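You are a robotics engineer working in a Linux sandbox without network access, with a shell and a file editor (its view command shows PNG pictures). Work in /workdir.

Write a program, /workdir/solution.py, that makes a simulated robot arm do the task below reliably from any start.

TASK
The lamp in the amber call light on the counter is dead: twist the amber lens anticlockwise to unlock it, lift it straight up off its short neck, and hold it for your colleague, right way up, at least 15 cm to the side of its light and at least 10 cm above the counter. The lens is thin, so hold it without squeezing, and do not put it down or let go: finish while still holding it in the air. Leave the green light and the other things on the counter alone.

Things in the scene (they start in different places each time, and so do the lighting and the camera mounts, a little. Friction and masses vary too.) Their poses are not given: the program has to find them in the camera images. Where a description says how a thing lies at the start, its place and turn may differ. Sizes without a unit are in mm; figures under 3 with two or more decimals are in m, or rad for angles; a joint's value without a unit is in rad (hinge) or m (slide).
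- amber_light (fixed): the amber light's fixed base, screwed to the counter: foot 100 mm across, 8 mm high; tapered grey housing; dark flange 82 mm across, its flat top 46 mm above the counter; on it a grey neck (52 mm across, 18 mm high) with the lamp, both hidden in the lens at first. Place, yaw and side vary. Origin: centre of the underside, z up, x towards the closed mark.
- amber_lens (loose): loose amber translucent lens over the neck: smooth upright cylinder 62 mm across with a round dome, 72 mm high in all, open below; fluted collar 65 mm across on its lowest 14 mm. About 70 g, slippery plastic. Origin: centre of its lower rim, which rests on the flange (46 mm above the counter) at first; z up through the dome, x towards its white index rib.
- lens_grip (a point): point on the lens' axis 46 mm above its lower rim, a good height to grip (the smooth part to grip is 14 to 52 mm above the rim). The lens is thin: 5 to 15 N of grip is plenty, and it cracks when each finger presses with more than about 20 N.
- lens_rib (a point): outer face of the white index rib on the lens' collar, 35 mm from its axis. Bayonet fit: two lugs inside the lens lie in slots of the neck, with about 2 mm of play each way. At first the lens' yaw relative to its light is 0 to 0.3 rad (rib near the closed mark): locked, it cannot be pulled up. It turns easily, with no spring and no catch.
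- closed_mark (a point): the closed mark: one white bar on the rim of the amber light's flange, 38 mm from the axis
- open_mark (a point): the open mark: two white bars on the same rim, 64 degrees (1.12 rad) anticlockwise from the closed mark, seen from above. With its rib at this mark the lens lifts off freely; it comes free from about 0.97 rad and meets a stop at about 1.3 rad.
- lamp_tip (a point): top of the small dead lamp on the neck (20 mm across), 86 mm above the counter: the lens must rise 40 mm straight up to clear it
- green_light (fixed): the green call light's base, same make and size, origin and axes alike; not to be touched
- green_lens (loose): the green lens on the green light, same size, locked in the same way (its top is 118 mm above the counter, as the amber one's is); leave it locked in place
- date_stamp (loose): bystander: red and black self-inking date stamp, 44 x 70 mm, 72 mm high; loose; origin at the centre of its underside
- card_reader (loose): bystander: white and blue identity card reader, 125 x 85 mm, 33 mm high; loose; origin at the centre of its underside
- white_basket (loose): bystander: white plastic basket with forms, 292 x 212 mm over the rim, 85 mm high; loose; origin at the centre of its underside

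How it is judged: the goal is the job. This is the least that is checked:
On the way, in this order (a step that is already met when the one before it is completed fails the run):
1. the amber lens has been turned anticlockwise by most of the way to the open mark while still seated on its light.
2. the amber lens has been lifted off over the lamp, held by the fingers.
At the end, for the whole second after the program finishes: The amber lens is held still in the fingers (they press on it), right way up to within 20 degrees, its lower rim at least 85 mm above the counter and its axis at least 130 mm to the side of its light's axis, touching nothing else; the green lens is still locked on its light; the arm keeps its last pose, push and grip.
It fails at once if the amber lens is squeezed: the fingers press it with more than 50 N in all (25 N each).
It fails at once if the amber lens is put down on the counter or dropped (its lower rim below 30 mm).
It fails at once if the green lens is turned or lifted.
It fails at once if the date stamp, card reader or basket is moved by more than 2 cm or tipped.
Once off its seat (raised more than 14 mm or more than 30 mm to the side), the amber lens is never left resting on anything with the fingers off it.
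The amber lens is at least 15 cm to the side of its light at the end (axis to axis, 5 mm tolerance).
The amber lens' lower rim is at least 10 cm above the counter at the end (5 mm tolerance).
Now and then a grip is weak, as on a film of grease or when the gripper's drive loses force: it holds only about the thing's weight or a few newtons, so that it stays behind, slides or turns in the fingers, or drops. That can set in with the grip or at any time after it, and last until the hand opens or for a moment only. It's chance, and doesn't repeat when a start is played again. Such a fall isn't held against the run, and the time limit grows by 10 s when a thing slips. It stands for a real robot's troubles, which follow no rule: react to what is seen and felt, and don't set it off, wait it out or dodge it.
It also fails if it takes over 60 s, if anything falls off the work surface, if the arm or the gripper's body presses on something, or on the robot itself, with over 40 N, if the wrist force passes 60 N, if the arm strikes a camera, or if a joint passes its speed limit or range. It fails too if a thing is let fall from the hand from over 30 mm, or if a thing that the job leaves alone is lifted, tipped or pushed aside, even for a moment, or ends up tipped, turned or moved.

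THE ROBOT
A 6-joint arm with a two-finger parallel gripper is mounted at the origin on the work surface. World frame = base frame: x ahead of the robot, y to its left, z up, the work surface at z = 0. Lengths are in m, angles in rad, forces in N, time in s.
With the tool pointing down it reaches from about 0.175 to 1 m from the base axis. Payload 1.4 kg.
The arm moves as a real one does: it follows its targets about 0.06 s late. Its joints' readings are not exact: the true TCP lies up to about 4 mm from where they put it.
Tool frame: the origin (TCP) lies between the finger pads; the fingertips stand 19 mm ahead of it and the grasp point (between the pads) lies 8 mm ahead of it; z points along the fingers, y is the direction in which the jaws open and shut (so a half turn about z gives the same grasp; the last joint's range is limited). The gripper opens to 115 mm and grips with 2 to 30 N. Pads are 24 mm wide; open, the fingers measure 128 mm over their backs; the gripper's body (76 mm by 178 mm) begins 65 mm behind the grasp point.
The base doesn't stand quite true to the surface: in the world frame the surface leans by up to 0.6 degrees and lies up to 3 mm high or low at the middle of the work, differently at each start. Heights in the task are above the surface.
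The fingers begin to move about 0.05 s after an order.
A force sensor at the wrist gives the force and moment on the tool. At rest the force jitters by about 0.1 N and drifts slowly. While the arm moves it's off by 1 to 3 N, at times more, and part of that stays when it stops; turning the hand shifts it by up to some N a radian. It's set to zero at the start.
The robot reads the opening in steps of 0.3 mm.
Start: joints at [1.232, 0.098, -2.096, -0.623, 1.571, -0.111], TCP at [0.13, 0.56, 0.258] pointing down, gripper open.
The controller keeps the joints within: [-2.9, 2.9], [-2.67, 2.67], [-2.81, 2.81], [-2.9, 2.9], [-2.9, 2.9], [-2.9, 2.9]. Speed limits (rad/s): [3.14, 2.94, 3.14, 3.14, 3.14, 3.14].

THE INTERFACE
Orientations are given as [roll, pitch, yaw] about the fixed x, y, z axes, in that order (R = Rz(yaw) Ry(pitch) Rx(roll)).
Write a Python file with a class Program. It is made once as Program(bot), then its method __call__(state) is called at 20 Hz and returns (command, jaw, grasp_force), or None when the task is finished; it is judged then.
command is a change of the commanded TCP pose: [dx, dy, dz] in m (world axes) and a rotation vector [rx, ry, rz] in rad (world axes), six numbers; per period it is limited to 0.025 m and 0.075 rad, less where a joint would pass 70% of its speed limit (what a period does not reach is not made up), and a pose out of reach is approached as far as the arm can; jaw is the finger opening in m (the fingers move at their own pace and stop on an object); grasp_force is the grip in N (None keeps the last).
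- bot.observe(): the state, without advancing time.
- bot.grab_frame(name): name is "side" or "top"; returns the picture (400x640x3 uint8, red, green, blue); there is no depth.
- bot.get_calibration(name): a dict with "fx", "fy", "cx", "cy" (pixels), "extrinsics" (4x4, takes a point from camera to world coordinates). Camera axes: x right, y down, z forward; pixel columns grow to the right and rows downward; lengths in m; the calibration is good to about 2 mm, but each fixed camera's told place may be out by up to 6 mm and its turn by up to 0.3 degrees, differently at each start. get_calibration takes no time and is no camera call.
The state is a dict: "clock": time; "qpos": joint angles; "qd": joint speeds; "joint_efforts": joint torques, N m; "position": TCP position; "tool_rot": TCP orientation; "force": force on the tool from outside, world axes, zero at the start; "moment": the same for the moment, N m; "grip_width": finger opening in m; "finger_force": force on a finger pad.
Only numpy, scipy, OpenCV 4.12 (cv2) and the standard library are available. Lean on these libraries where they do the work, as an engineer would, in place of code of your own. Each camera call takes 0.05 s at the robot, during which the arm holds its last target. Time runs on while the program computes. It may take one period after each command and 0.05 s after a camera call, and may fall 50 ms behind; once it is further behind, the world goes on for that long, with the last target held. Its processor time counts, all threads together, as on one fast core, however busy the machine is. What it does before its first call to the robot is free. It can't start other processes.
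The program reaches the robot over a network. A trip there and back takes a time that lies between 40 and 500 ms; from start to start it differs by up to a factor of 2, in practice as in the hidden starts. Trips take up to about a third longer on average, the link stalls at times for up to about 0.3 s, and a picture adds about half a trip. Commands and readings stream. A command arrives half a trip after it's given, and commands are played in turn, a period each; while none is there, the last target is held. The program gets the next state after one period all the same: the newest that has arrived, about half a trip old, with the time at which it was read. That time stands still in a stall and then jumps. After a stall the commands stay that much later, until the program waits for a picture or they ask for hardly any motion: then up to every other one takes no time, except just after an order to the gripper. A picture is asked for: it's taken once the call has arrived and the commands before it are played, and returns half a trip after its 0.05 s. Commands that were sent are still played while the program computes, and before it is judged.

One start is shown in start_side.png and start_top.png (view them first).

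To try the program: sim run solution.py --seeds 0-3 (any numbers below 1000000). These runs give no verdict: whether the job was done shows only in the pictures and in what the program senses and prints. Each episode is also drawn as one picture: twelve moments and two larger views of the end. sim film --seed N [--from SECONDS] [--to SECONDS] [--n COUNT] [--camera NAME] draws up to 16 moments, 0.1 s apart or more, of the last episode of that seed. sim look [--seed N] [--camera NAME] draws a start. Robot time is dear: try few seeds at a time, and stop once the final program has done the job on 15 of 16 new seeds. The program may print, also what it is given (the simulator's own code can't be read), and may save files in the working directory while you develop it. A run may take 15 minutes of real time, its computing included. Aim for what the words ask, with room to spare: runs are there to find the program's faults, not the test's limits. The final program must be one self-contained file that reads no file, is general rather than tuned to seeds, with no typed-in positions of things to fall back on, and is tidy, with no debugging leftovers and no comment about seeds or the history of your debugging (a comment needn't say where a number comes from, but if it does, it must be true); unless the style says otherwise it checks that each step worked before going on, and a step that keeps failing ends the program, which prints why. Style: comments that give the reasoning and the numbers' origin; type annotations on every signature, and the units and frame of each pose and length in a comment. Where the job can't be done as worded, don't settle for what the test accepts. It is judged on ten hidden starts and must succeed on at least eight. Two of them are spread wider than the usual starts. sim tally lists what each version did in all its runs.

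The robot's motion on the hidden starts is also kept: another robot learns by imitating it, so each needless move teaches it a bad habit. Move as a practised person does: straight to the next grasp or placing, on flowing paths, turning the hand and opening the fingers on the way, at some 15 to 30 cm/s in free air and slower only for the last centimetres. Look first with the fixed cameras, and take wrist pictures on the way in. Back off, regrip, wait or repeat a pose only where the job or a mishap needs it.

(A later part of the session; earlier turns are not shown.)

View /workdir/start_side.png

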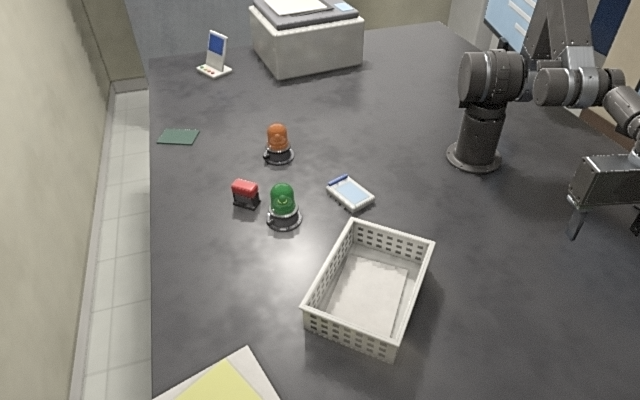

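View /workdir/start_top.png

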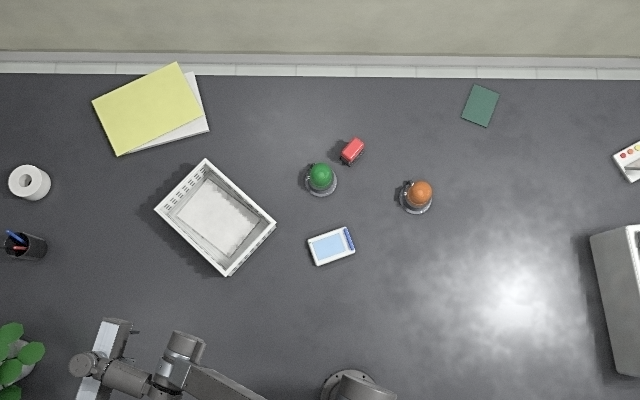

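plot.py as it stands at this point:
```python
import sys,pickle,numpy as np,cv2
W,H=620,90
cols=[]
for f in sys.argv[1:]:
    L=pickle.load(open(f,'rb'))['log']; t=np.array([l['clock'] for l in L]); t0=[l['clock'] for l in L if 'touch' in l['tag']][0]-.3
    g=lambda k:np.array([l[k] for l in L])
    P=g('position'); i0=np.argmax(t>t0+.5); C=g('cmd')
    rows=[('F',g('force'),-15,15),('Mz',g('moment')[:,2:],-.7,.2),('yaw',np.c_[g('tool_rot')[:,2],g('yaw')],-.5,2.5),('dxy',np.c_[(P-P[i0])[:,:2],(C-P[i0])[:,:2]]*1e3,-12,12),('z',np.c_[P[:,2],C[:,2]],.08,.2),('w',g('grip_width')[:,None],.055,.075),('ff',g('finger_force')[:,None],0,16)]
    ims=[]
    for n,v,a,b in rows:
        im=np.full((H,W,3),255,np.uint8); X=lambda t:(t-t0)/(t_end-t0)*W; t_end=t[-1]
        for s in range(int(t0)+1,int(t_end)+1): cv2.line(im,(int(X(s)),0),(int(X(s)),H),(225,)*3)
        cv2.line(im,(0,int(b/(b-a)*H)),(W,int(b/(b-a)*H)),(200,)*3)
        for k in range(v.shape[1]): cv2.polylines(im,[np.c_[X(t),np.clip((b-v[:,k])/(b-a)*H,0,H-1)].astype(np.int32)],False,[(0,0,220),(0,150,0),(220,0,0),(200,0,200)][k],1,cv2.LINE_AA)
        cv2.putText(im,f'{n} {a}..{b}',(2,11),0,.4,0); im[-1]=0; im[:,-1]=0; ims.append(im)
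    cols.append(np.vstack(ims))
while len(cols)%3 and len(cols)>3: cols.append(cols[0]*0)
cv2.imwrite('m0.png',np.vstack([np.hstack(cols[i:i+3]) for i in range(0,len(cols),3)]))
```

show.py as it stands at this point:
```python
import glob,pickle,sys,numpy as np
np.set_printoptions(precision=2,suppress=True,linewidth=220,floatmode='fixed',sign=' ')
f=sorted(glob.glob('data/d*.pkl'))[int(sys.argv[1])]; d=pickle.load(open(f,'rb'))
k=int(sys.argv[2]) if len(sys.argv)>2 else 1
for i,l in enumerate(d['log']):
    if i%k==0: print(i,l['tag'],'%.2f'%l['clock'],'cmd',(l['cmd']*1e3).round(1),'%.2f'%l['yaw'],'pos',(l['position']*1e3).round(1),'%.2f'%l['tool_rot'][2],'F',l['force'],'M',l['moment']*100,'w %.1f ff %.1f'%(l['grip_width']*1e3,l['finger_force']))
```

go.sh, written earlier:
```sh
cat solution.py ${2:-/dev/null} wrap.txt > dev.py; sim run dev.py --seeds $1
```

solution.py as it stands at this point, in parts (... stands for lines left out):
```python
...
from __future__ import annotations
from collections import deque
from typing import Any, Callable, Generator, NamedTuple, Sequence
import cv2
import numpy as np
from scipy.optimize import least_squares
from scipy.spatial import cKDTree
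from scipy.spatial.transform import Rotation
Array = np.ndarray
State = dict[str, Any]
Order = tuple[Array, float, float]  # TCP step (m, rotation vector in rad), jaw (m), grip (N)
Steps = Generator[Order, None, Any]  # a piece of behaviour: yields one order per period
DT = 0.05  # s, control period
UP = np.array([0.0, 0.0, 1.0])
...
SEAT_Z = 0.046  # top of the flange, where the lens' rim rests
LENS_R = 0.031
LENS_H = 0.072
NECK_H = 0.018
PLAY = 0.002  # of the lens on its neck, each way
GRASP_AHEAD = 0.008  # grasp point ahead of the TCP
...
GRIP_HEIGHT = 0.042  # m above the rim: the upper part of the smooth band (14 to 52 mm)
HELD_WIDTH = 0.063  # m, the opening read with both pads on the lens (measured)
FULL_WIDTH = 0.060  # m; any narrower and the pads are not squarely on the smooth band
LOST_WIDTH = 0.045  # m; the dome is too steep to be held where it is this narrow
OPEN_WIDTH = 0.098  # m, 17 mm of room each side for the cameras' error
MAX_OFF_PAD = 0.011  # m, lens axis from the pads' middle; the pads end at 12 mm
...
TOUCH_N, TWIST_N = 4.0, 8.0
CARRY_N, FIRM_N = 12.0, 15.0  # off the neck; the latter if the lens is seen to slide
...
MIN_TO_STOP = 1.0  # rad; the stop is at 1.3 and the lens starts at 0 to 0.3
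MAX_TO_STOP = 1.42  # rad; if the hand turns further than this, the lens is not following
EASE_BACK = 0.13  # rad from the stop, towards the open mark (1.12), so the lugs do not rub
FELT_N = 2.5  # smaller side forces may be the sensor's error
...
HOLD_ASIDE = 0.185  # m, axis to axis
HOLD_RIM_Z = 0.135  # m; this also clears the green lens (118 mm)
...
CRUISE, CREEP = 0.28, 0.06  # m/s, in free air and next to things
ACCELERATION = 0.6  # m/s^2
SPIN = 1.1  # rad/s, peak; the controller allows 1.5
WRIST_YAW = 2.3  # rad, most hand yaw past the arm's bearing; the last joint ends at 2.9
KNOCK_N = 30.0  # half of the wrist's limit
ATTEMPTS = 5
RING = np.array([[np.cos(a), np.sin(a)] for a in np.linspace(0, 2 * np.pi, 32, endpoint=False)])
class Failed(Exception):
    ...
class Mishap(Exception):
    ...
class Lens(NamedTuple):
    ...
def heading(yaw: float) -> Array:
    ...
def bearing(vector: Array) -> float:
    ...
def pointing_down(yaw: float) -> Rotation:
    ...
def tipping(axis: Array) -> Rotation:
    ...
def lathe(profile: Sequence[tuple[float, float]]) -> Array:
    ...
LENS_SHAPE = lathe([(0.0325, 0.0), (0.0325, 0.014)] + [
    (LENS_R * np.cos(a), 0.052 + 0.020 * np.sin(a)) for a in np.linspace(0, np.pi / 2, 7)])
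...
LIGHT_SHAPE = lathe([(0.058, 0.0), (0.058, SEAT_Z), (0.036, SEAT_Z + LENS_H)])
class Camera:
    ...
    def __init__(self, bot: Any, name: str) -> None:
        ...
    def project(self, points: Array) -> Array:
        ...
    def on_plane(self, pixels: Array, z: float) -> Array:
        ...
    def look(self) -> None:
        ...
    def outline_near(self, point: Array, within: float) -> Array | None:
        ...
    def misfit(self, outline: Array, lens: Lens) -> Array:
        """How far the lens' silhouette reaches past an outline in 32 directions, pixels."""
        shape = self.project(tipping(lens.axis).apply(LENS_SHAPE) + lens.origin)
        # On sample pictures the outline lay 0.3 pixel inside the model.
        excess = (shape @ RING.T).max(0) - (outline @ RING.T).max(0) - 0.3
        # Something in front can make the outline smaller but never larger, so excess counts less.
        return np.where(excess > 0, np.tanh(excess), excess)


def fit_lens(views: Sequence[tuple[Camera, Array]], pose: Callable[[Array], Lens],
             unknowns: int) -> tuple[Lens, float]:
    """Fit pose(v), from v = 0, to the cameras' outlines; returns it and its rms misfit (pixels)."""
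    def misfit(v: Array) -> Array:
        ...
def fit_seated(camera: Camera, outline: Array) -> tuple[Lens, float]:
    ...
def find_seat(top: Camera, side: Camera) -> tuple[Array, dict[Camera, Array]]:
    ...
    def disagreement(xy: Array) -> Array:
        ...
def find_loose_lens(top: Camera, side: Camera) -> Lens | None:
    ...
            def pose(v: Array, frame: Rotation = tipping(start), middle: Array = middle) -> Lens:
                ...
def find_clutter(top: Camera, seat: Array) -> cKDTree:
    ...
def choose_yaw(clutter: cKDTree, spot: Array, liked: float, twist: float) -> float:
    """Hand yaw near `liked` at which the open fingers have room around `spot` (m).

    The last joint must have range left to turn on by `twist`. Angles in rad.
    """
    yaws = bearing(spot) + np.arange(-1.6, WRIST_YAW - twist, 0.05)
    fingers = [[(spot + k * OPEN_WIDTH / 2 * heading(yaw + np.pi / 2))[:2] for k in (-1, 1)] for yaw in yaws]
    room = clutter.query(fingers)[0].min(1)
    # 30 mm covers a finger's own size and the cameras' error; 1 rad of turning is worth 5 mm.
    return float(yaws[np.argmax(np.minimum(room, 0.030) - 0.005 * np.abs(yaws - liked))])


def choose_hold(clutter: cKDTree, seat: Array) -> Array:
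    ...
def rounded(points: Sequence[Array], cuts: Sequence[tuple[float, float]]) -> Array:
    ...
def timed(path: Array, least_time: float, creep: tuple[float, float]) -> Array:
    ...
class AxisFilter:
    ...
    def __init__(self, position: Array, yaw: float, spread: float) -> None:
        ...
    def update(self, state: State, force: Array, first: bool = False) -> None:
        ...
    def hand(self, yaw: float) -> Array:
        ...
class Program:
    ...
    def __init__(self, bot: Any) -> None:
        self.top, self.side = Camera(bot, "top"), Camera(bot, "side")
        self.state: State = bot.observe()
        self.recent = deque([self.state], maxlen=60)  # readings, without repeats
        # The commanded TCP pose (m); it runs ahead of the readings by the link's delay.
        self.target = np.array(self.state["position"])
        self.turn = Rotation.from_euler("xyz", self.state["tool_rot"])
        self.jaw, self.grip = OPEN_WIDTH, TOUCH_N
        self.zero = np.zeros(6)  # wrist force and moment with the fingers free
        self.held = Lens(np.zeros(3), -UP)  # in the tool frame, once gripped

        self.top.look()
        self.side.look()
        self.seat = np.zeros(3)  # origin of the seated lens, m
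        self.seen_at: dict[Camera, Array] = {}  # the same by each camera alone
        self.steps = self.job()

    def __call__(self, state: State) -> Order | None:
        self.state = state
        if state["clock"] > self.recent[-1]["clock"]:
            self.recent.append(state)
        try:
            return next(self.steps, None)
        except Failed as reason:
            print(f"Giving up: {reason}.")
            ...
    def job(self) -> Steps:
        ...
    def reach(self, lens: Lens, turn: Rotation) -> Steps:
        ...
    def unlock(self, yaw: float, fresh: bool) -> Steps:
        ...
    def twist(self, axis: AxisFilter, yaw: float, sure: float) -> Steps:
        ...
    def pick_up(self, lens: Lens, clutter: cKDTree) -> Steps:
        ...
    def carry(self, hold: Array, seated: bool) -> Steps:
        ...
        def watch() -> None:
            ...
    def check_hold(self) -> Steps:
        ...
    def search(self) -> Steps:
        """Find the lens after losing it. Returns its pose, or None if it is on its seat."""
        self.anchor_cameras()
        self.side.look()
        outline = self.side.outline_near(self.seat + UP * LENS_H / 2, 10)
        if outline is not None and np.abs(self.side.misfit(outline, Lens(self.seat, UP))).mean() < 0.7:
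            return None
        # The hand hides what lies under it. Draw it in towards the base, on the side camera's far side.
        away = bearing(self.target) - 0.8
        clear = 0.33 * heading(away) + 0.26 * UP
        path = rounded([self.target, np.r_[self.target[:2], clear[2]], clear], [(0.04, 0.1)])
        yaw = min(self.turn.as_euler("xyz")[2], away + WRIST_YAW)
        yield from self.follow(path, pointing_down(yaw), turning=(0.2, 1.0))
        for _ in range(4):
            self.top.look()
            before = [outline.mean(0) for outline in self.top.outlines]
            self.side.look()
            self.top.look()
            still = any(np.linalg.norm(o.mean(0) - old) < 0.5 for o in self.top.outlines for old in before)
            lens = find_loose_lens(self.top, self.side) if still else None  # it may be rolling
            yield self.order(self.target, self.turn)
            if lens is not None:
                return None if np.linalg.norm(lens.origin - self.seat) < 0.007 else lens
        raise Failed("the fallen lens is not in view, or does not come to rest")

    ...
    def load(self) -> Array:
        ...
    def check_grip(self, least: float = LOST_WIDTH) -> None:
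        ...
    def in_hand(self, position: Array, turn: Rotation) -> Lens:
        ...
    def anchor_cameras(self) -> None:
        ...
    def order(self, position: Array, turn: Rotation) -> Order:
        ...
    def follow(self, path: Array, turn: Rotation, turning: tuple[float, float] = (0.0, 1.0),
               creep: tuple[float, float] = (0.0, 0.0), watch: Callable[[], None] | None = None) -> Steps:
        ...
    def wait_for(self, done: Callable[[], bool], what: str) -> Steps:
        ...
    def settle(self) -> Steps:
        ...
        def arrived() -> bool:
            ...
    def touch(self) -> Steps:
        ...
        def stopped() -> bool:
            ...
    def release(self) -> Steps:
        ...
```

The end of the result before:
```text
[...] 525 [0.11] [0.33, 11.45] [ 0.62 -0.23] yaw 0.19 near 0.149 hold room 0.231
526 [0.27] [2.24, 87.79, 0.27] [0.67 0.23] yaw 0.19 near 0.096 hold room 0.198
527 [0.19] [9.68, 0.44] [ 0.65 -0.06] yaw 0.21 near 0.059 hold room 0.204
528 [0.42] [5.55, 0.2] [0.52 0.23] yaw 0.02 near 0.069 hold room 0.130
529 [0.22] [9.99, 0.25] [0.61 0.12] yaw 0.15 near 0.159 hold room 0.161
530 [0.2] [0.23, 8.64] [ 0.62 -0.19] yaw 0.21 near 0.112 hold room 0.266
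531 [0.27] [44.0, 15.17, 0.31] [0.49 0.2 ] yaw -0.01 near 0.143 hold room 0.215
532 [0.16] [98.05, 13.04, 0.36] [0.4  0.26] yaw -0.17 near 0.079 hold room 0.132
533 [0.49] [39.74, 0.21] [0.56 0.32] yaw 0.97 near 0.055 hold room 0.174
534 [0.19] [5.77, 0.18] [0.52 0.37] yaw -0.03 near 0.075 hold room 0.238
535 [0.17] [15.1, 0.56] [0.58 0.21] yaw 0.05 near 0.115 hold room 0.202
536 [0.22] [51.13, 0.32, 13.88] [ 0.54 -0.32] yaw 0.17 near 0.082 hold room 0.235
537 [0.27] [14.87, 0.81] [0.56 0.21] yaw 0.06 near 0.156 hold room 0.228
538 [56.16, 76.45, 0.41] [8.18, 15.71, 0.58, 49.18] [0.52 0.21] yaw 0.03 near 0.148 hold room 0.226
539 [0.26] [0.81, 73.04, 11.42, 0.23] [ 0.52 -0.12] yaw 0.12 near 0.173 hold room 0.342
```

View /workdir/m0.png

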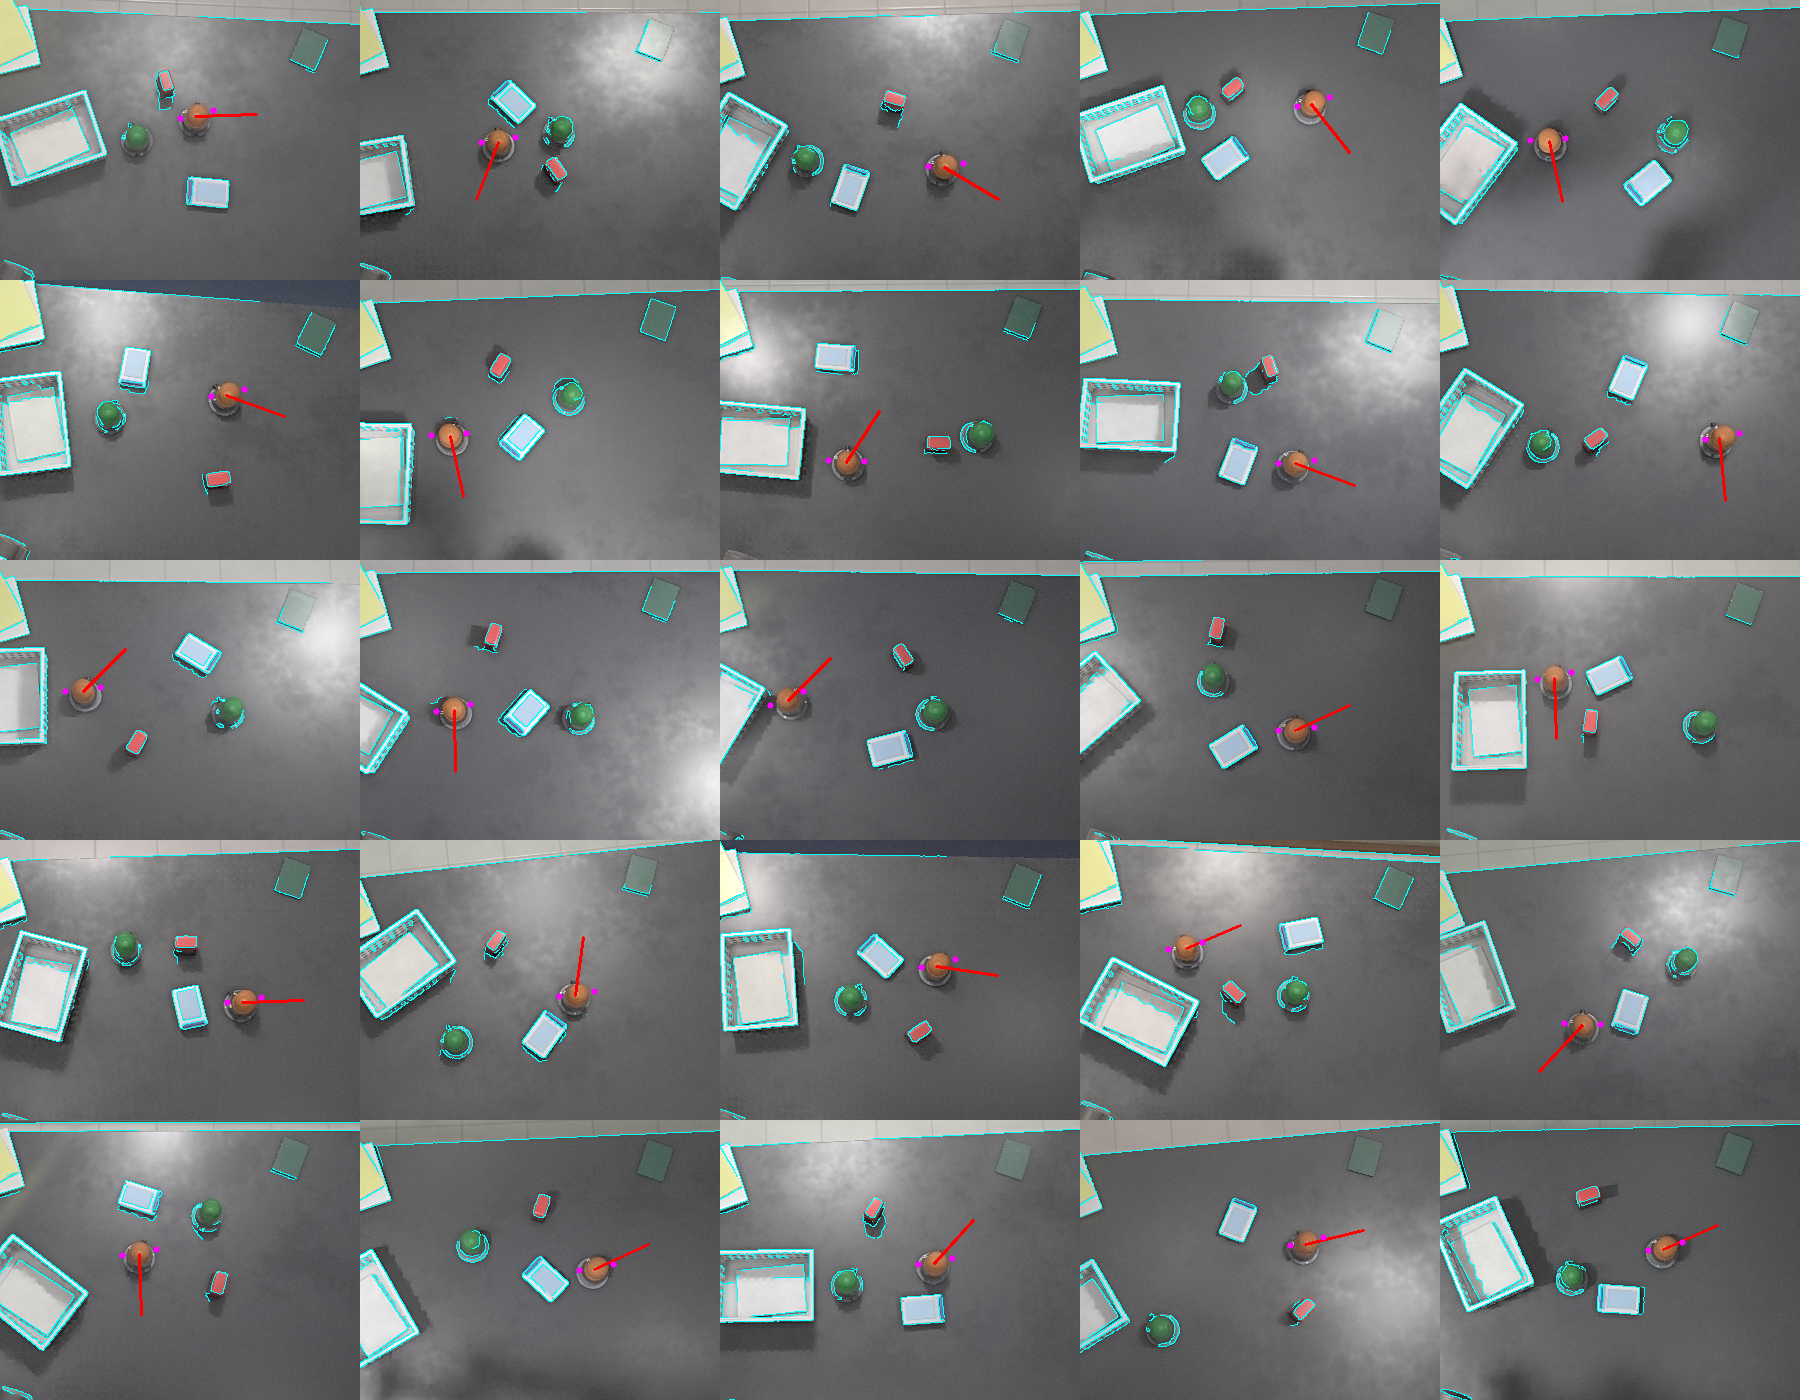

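```bash
cd /workdir; python3 - <<'E'
s=open('solution.py').read()
def rep(a,b,n=1):
    global s
    assert s.count(a)==n,(a,s.count(a))
    s=s.replace(a,b)
a=s.index("            self.top.look()\n            before"); b=s.index('        raise Failed("the fallen lens')
s=s[:a]+'''            self.top.look()
            self.side.look()
            lens = find_loose_lens(self.top, self.side)
            if lens is not None:
                self.top.look()  # a second picture shows whether it is still rolling
                if self.top.shows(lens):
                    return None if np.linalg.norm(lens.origin - self.seat) < 0.007 else lens
            yield self.order(self.target, self.turn)
'''+s[b:]
rep('''        outline = self.side.outline_near(self.seat + UP * LENS_H / 2, 10)
        if outline is not None and np.abs(self.side.misfit(outline, Lens(self.seat, UP))).mean() < 0.7:
''','''        if self.side.shows(Lens(self.seat, UP)):
''')
rep('''        return np.where(excess > 0, np.tanh(excess), excess)
''','''        return np.where(excess > 0, np.tanh(excess), excess)

    def shows(self, lens: Lens) -> bool:
        """Whether the picture has the lens in this pose, to about a pixel (3 mm)."""
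        outline = self.outline_near(lens.origin + lens.axis * LENS_H / 2, 10)
        return outline is not None and bool(np.abs(self.misfit(outline, lens)).mean() < 0.7)
''')
rep("# 30 mm covers","# 35 mm covers"); rep("np.minimum(room, 0.030)","np.minimum(room, 0.035)")
open('solution.py','w').write(s)
E
(bash go.sh 512; bash go.sh 533; sed "s/MODE/top/" inj.tpl > inj_top.txt; bash go.sh 14-15 inj_top.txt) | tee out.txt
```

```text
seed 512: ran (8.92 s)
  peaks (forces smoothed over 0.04 s; joint_speed as a share of its limit): {'wrist_N': 5.17, 'joint_speed': 0.26}
  printed:
    Holding the lens 0.185 m aside, its rim 0.137 m up.
    /workdir/data/d1799218084902821555.pkl
seed 512 drawn, picture: /workdir/pics/film_21_512.png
1 run
seed 533: ran (9.56 s)
  peaks (forces smoothed over 0.04 s; joint_speed as a share of its limit): {'wrist_N': 3.92, 'joint_speed': 0.26}
  printed:
    Holding the lens 0.186 m aside, its rim 0.131 m up.
    /workdir/data/d1799218105644349220.pkl
seed 533 drawn, picture: /workdir/pics/film_22_533.png
1 run
seed 14: ran (25.51 s, 0.05 s of it while the program computed)
  peaks (forces smoothed over 0.04 s; joint_speed as a share of its limit): {'wrist_N': 8.28, 'joint_speed': 0.35}
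  printed:
    At 7.3 s the fingers slid round the lens without meeting the stop.
    At 13.6 s the lens is not between the pads.
    Holding the lens 0.394 m aside, its rim 0.132 m up.
    /workdir/data/d1799218141734470210.pkl
seed 15: stopped at 16.07 s: the arm or the gripper's body pressed on something with over 40 N (arm forearm on amber_light_c19) (16.07 s, 0.08 s of it while the program computed)
  peaks (forces smoothed over 0.04 s; joint_speed as a share of its limit): {'wrist_N': 13.51, 'joint_speed': 0.38}
  printed:
    At 7.7 s the lens is not between the pads.
seed 14 drawn, picture: /workdir/pics/film_24_14.png
seed 15 drawn, picture: /workdir/pics/film_24_15.png
2 run
```

View /workdir/pics/film_24_15.png

View /workdir/pics/film_24_14.png

```bash
cd /workdir; python3 plot.py $(grep -o '/workdir/data/.*pkl' out.txt)
```

View /workdir/m0.png

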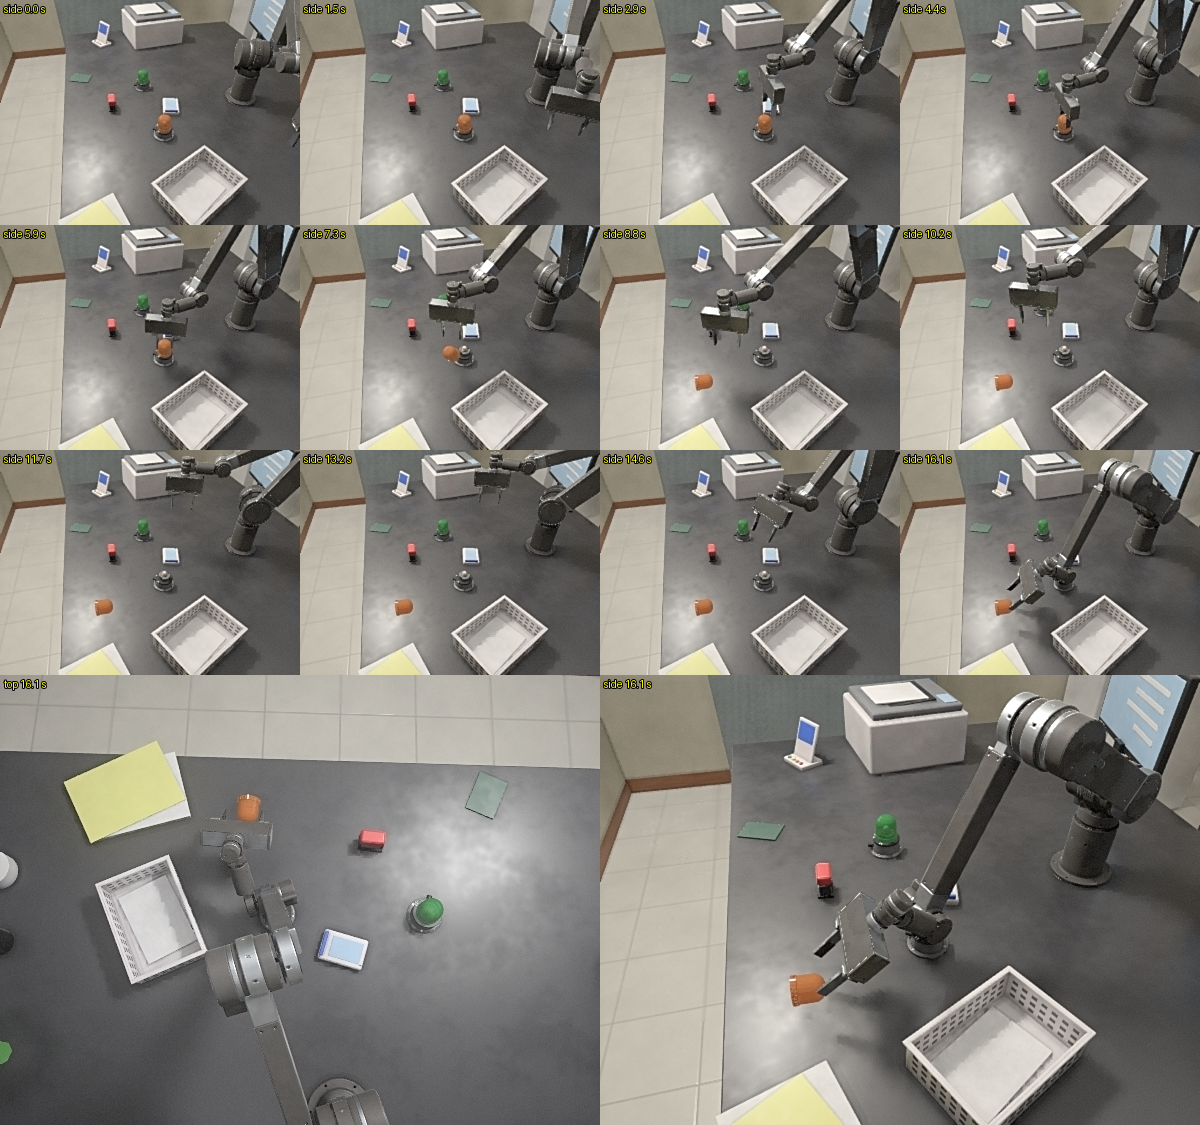

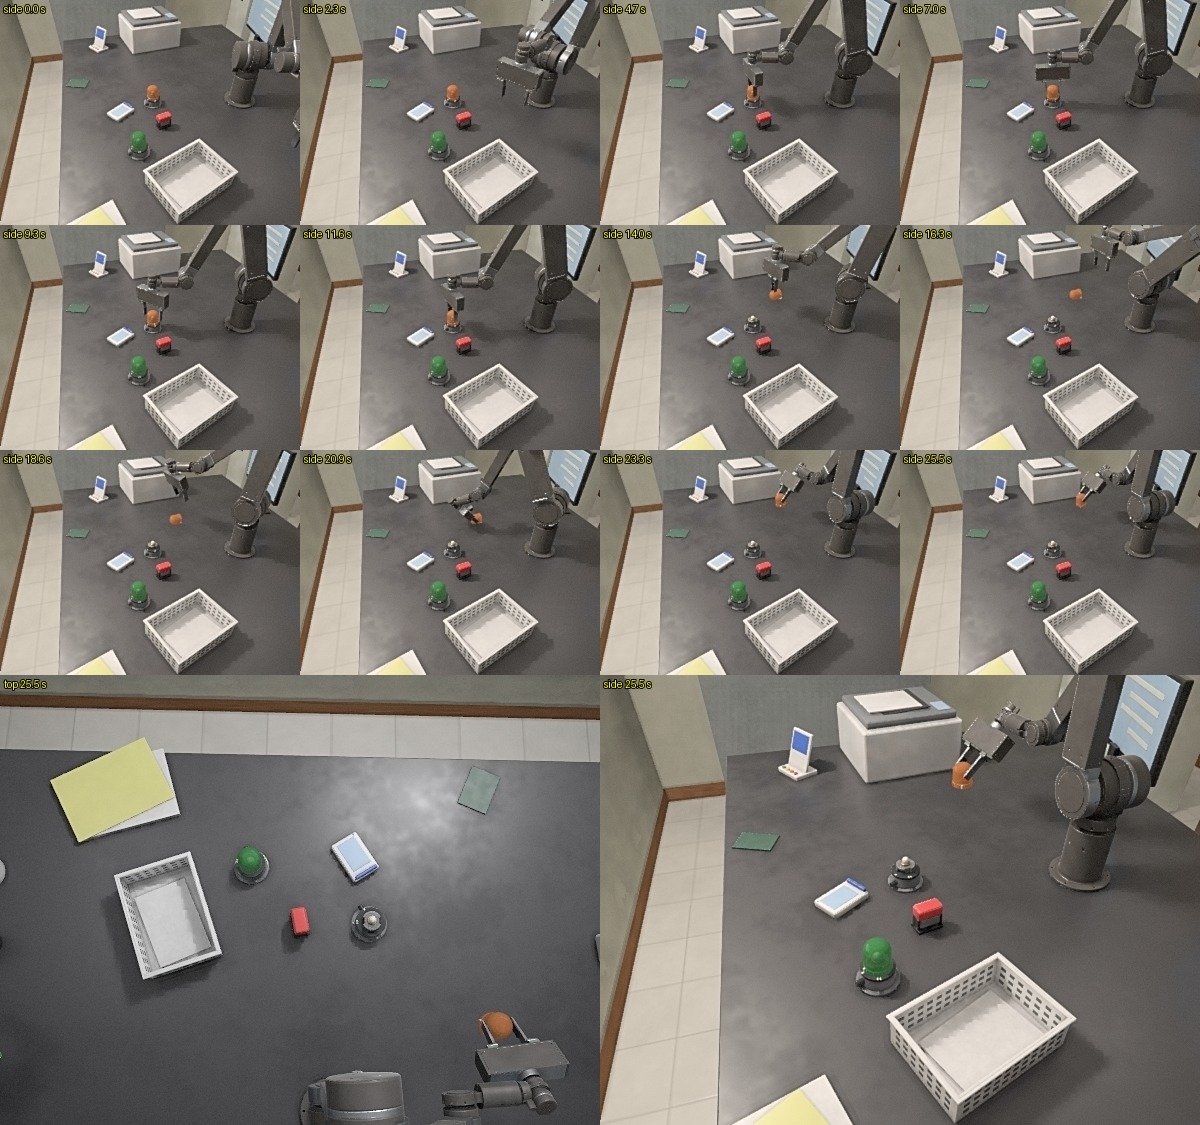

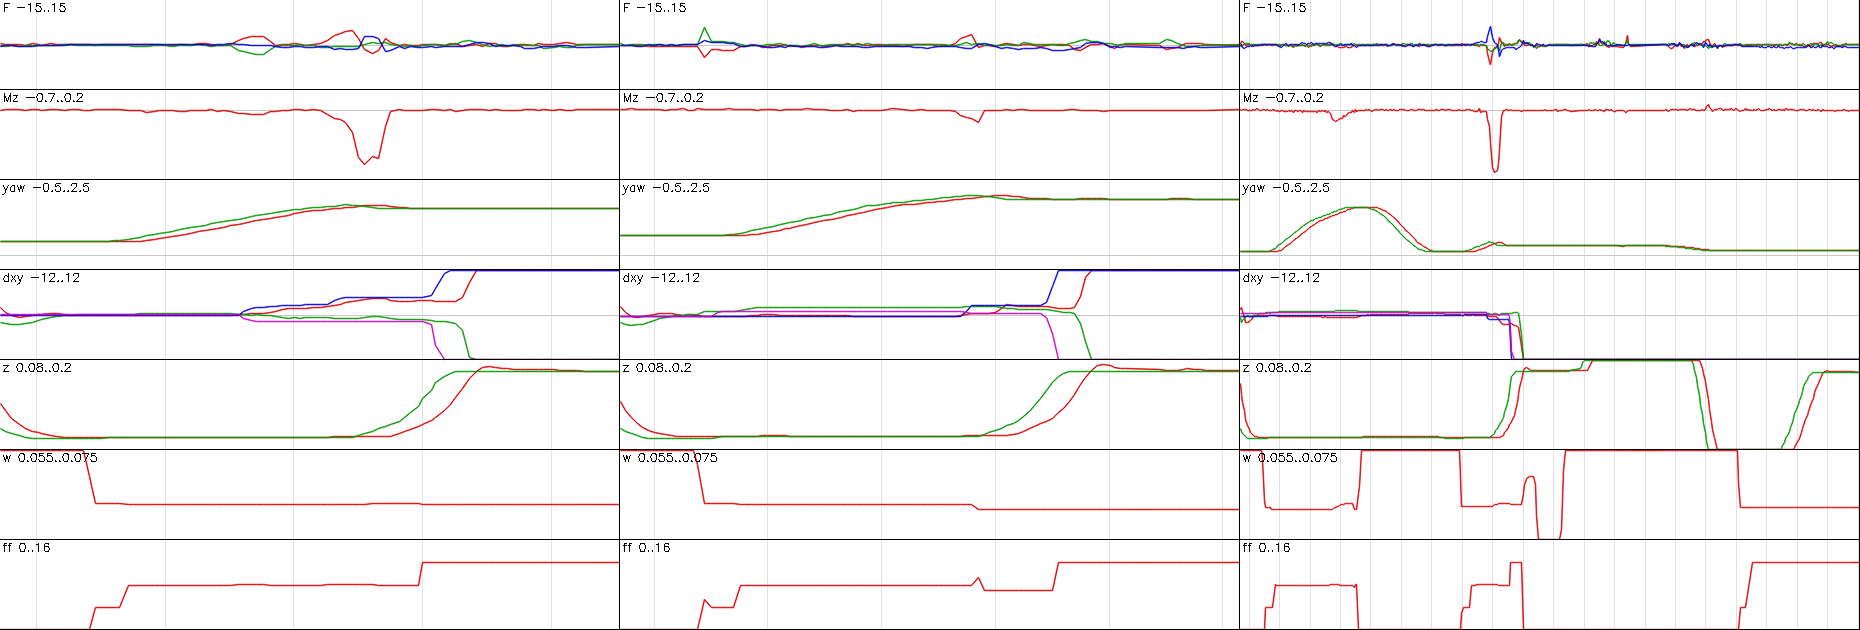

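```bash
cd /workdir; python3 show.py -2 1 | grep -E "twist|carry" | sed -n 34,75p | cut -c1-190
```

```text
97 unlock/twist 5.19 cmd [ 548.60  303.10   97.60] 1.76 pos [ 548.70  304.20   98.40] 1.67 F [-0.63  0.31 -0.41] M [-0.34 -0.52  0.86] w 62.8 ff 8.0
98 unlock/twist 5.24 cmd [ 548.60  303.10   97.60] 1.78 pos [ 548.70  304.30   98.40] 1.68 F [-0.08  0.25 -0.41] M [-0.76 -0.38 -0.89] w 62.8 ff 8.0
99 unlock/twist 5.29 cmd [ 548.60  303.10   97.60] 1.80 pos [ 548.70  304.30   98.40] 1.70 F [ 0.04  0.05 -0.79] M [-0.30  0.10 -0.54] w 62.8 ff 8.0
100 unlock/twist 5.35 cmd [ 548.60  303.10   97.60] 1.82 pos [ 548.70  304.30   98.40] 1.72 F [ 0.04  0.29 -0.82] M [-0.92 -0.48  0.44] w 62.8 ff 8.0
101 unlock/twist 5.40 cmd [ 548.60  303.10   97.60] 1.84 pos [ 548.60  304.30   98.40] 1.74 F [ 0.18  0.30 -1.08] M [-0.47 -0.33 -0.53] w 62.8 ff 8.0
102 unlock/twist 5.44 cmd [ 548.60  303.10   97.60] 1.86 pos [ 548.60  304.20   98.40] 1.76 F [ 0.10  0.12 -0.92] M [-0.49  0.27 -0.45] w 62.8 ff 8.0
103 unlock/twist 5.50 cmd [ 548.60  303.10   97.60] 1.88 pos [ 548.60  304.20   98.40] 1.78 F [-0.38  0.14 -0.43] M [-0.81  0.45 -0.78] w 62.8 ff 8.0
104 unlock/twist 5.54 cmd [ 548.60  303.10   97.60] 1.90 pos [ 548.60  304.30   98.40] 1.80 F [-0.21  0.00 -0.53] M [-0.47  0.86 -0.26] w 62.8 ff 8.0
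105 unlock/twist 5.60 cmd [ 548.60  303.10   97.60] 1.92 pos [ 548.60  304.30   98.40] 1.82 F [-0.26 -0.13 -0.62] M [-0.56  1.45 -0.07] w 62.8 ff 8.0
106 unlock/twist 5.65 cmd [ 548.60  303.10   97.60] 1.94 pos [ 548.60  304.30   98.40] 1.84 F [ 0.64 -0.27 -0.66] M [ -1.55 -10.34  -1.23] w 62.8 ff 8.0
107 unlock/twist 5.69 cmd [ 548.60  303.10   97.60] 1.96 pos [ 548.80  304.30   98.50] 1.86 F [ 2.07  0.15 -0.72] M [  2.73 -41.28  -5.09] w 62.8 ff 8.0
108 unlock/twist 5.75 cmd [ 550.10  302.80   97.60] 1.98 pos [ 549.10  304.50   98.80] 1.88 F [ 2.97  0.71 -1.28] M [  2.15 -63.26  -7.58] w 62.8 ff 8.0
109 unlock/twist 5.79 cmd [ 551.50  302.50   97.60] 2.00 pos [ 549.30  304.40   99.00] 1.89 F [ 3.47  0.33 -1.14] M [  1.70 -77.18  -8.49] w 62.8 ff 8.0
110 carry/follow 5.85 cmd [ 551.50  302.50   98.30] 1.99 pos [ 549.40  304.50   99.10] 1.92 F [-0.99  0.49  0.01] M [-15.57   0.68 -12.35] w 61.8 ff 9.3
111 carry/follow 5.90 cmd [ 551.50  302.50  100.40] 1.97 pos [ 549.30  304.60   99.10] 1.94 F [-0.03 -0.00  0.43] M [-1.38 -2.97 -0.39] w 61.8 ff 7.1
112 carry/follow 5.94 cmd [ 551.50  302.50  103.40] 1.94 pos [ 549.30  304.60   99.10] 1.95 F [-0.19  0.28  0.25] M [-1.64 -2.56 -0.54] w 61.8 ff 7.1
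113 carry/follow 6.00 cmd [ 551.50  302.50  106.30] 1.91 pos [ 549.60  304.40   99.10] 1.97 F [-0.37 -0.08 -0.61] M [-0.56  2.62 -0.44] w 61.8 ff 7.1
114 carry/follow 6.05 cmd [ 551.50  302.50  109.20] 1.88 pos [ 550.70  304.20   99.40] 1.99 F [ 0.13 -0.25 -1.16] M [-1.14 -1.03 -0.20] w 61.8 ff 7.1
115 carry/follow 6.10 cmd [ 551.50  302.50  112.20] 1.87 pos [ 551.70  304.00  100.00] 1.99 F [ 0.40  0.02 -0.74] M [ 0.07 -2.81  0.60] w 61.8 ff 7.1
116 carry/follow 6.16 cmd [ 551.50  302.50  115.20] 1.87 pos [ 551.70  303.80  100.70] 1.97 F [ 0.03 -0.14 -1.24] M [ 0.07 -1.58 -0.69] w 61.8 ff 7.1
117 carry/follow 6.20 cmd [ 551.50  302.50  119.00] 1.87 pos [ 551.30  303.60  102.00] 1.94 F [-0.33 -0.12 -1.43] M [-0.26  1.01  0.08] w 61.8 ff 7.1
118 carry/follow 6.25 cmd [ 551.50  302.50  124.30] 1.87 pos [ 551.20  303.60  104.90] 1.92 F [ 0.27  0.70 -1.01] M [-0.53  0.20  0.33] w 61.8 ff 7.1
119 carry/follow 6.30 cmd [ 551.50  302.50  131.10] 1.87 pos [ 551.20  303.60  108.30] 1.89 F [ 0.10  0.58 -1.19] M [-1.25  0.04 -0.33] w 61.8 ff 7.1
120 carry/follow 6.34 cmd [ 551.50  302.50  139.20] 1.87 pos [ 551.30  303.60  111.10] 1.88 F [-0.17  0.32 -1.20] M [-0.66  0.55 -0.90] w 61.8 ff 7.1
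121 carry/follow 6.40 cmd [ 551.50  302.50  148.90] 1.87 pos [ 551.30  303.60  115.00] 1.87 F [-0.41  0.27 -1.00] M [-0.70 -0.12 -0.19] w 61.8 ff 7.1
122 carry/follow 6.45 cmd [ 552.30  301.60  159.80] 1.87 pos [ 551.30  303.60  118.50] 1.87 F [-0.09  0.18 -1.25] M [ 0.04 -1.31 -0.14] w 61.8 ff 7.1
123 carry/follow 6.50 cmd [ 556.60  297.20  170.60] 1.87 pos [ 551.00  303.30  122.60] 1.87 F [ 0.04  0.09 -1.70] M [ 0.47 -1.07 -0.57] w 61.8 ff 7.1
124 carry/follow 6.56 cmd [ 564.30  289.20  178.30] 1.87 pos [ 550.70  303.10  129.40] 1.87 F [ 0.26 -0.16 -1.90] M [-0.47  0.42 -0.74] w 61.8 ff 12.0
125 carry/follow 6.60 cmd [ 573.40  279.80  182.40] 1.87 pos [ 550.70  303.00  135.80] 1.87 F [ 0.07 -0.01 -1.88] M [-1.41 -0.98 -0.17] w 61.8 ff 12.0
126 carry/follow 6.65 cmd [ 582.80  270.00  184.40] 1.87 pos [ 550.70  302.90  145.00] 1.87 F [-0.07  0.41 -1.61] M [ 0.23  1.52  0.41] w 61.8 ff 12.0
127 carry/follow 6.69 cmd [ 592.30  260.10  185.00] 1.87 pos [ 551.00  302.50  153.90] 1.87 F [-1.45  0.76 -1.26] M [ 4.39  4.55  0.08] w 61.8 ff 12.0
128 carry/follow 6.75 cmd [ 601.80  250.20  185.00] 1.87 pos [ 553.90  299.80  167.50] 1.87 F [-1.75  1.37 -0.71] M [ 9.41 12.74 -0.26] w 61.8 ff 12.0
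129 carry/follow 6.79 cmd [ 611.30  240.30  185.00] 1.87 pos [ 559.10  295.20  177.10] 1.87 F [-1.00  1.71  0.40] M [ 7.65 11.04 -0.60] w 61.8 ff 12.0
130 carry/follow 6.84 cmd [ 620.80  230.40  185.00] 1.87 pos [ 568.50  287.20  186.50] 1.87 F [ 0.14  1.33  0.99] M [ 2.50  5.75 -0.23] w 61.8 ff 12.0
131 carry/follow 6.90 cmd [ 630.30  220.60  185.00] 1.87 pos [ 580.80  275.90  192.40] 1.87 F [ 0.18  1.02  0.88] M [-0.54  1.28 -0.59] w 61.8 ff 12.0
132 carry/follow 6.95 cmd [ 639.70  210.80  185.00] 1.87 pos [ 591.00  265.50  193.60] 1.87 F [ 0.65  0.46  0.54] M [-0.66  0.39 -1.26] w 61.8 ff 12.0
133 carry/follow 7.01 cmd [ 648.20  202.00  185.00] 1.87 pos [ 602.00  253.20  192.20] 1.87 F [-0.54  0.48 -0.71] M [-1.39 -0.09 -0.53] w 61.8 ff 12.0
134 carry/follow 7.05 cmd [ 655.70  194.20  185.00] 1.87 pos [ 609.50  244.50  190.60] 1.87 F [-1.21  0.02 -0.35] M [-0.70  0.60 -0.68] w 61.8 ff 12.0
135 carry/follow 7.10 cmd [ 662.20  187.50  185.00] 1.87 pos [ 618.50  234.30  189.00] 1.87 F [ 0.18 -0.07 -0.88] M [-2.04  0.88 -0.63] w 61.8 ff 12.0
136 carry/follow 7.14 cmd [ 667.70  181.80  185.00] 1.87 pos [ 626.20  225.90  188.20] 1.87 F [ 0.08  0.61 -0.59] M [-1.40  1.32 -0.67] w 61.8 ff 12.0
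137 carry/follow 7.14 cmd [ 672.20  177.10  185.00] 1.87 pos [ 626.20  225.90  188.20] 1.87 F [ 0.08  0.61 -0.59] M [-1.40  1.32 -0.67] w 61.8 ff 12.0
138 carry/follow 7.14 cmd [ 675.70  173.50  185.00] 1.87 pos [ 626.20  225.90  188.20] 1.87 F [ 0.08  0.61 -0.59] M [-1.40  1.32 -0.67] w 61.8 ff 12.0
```

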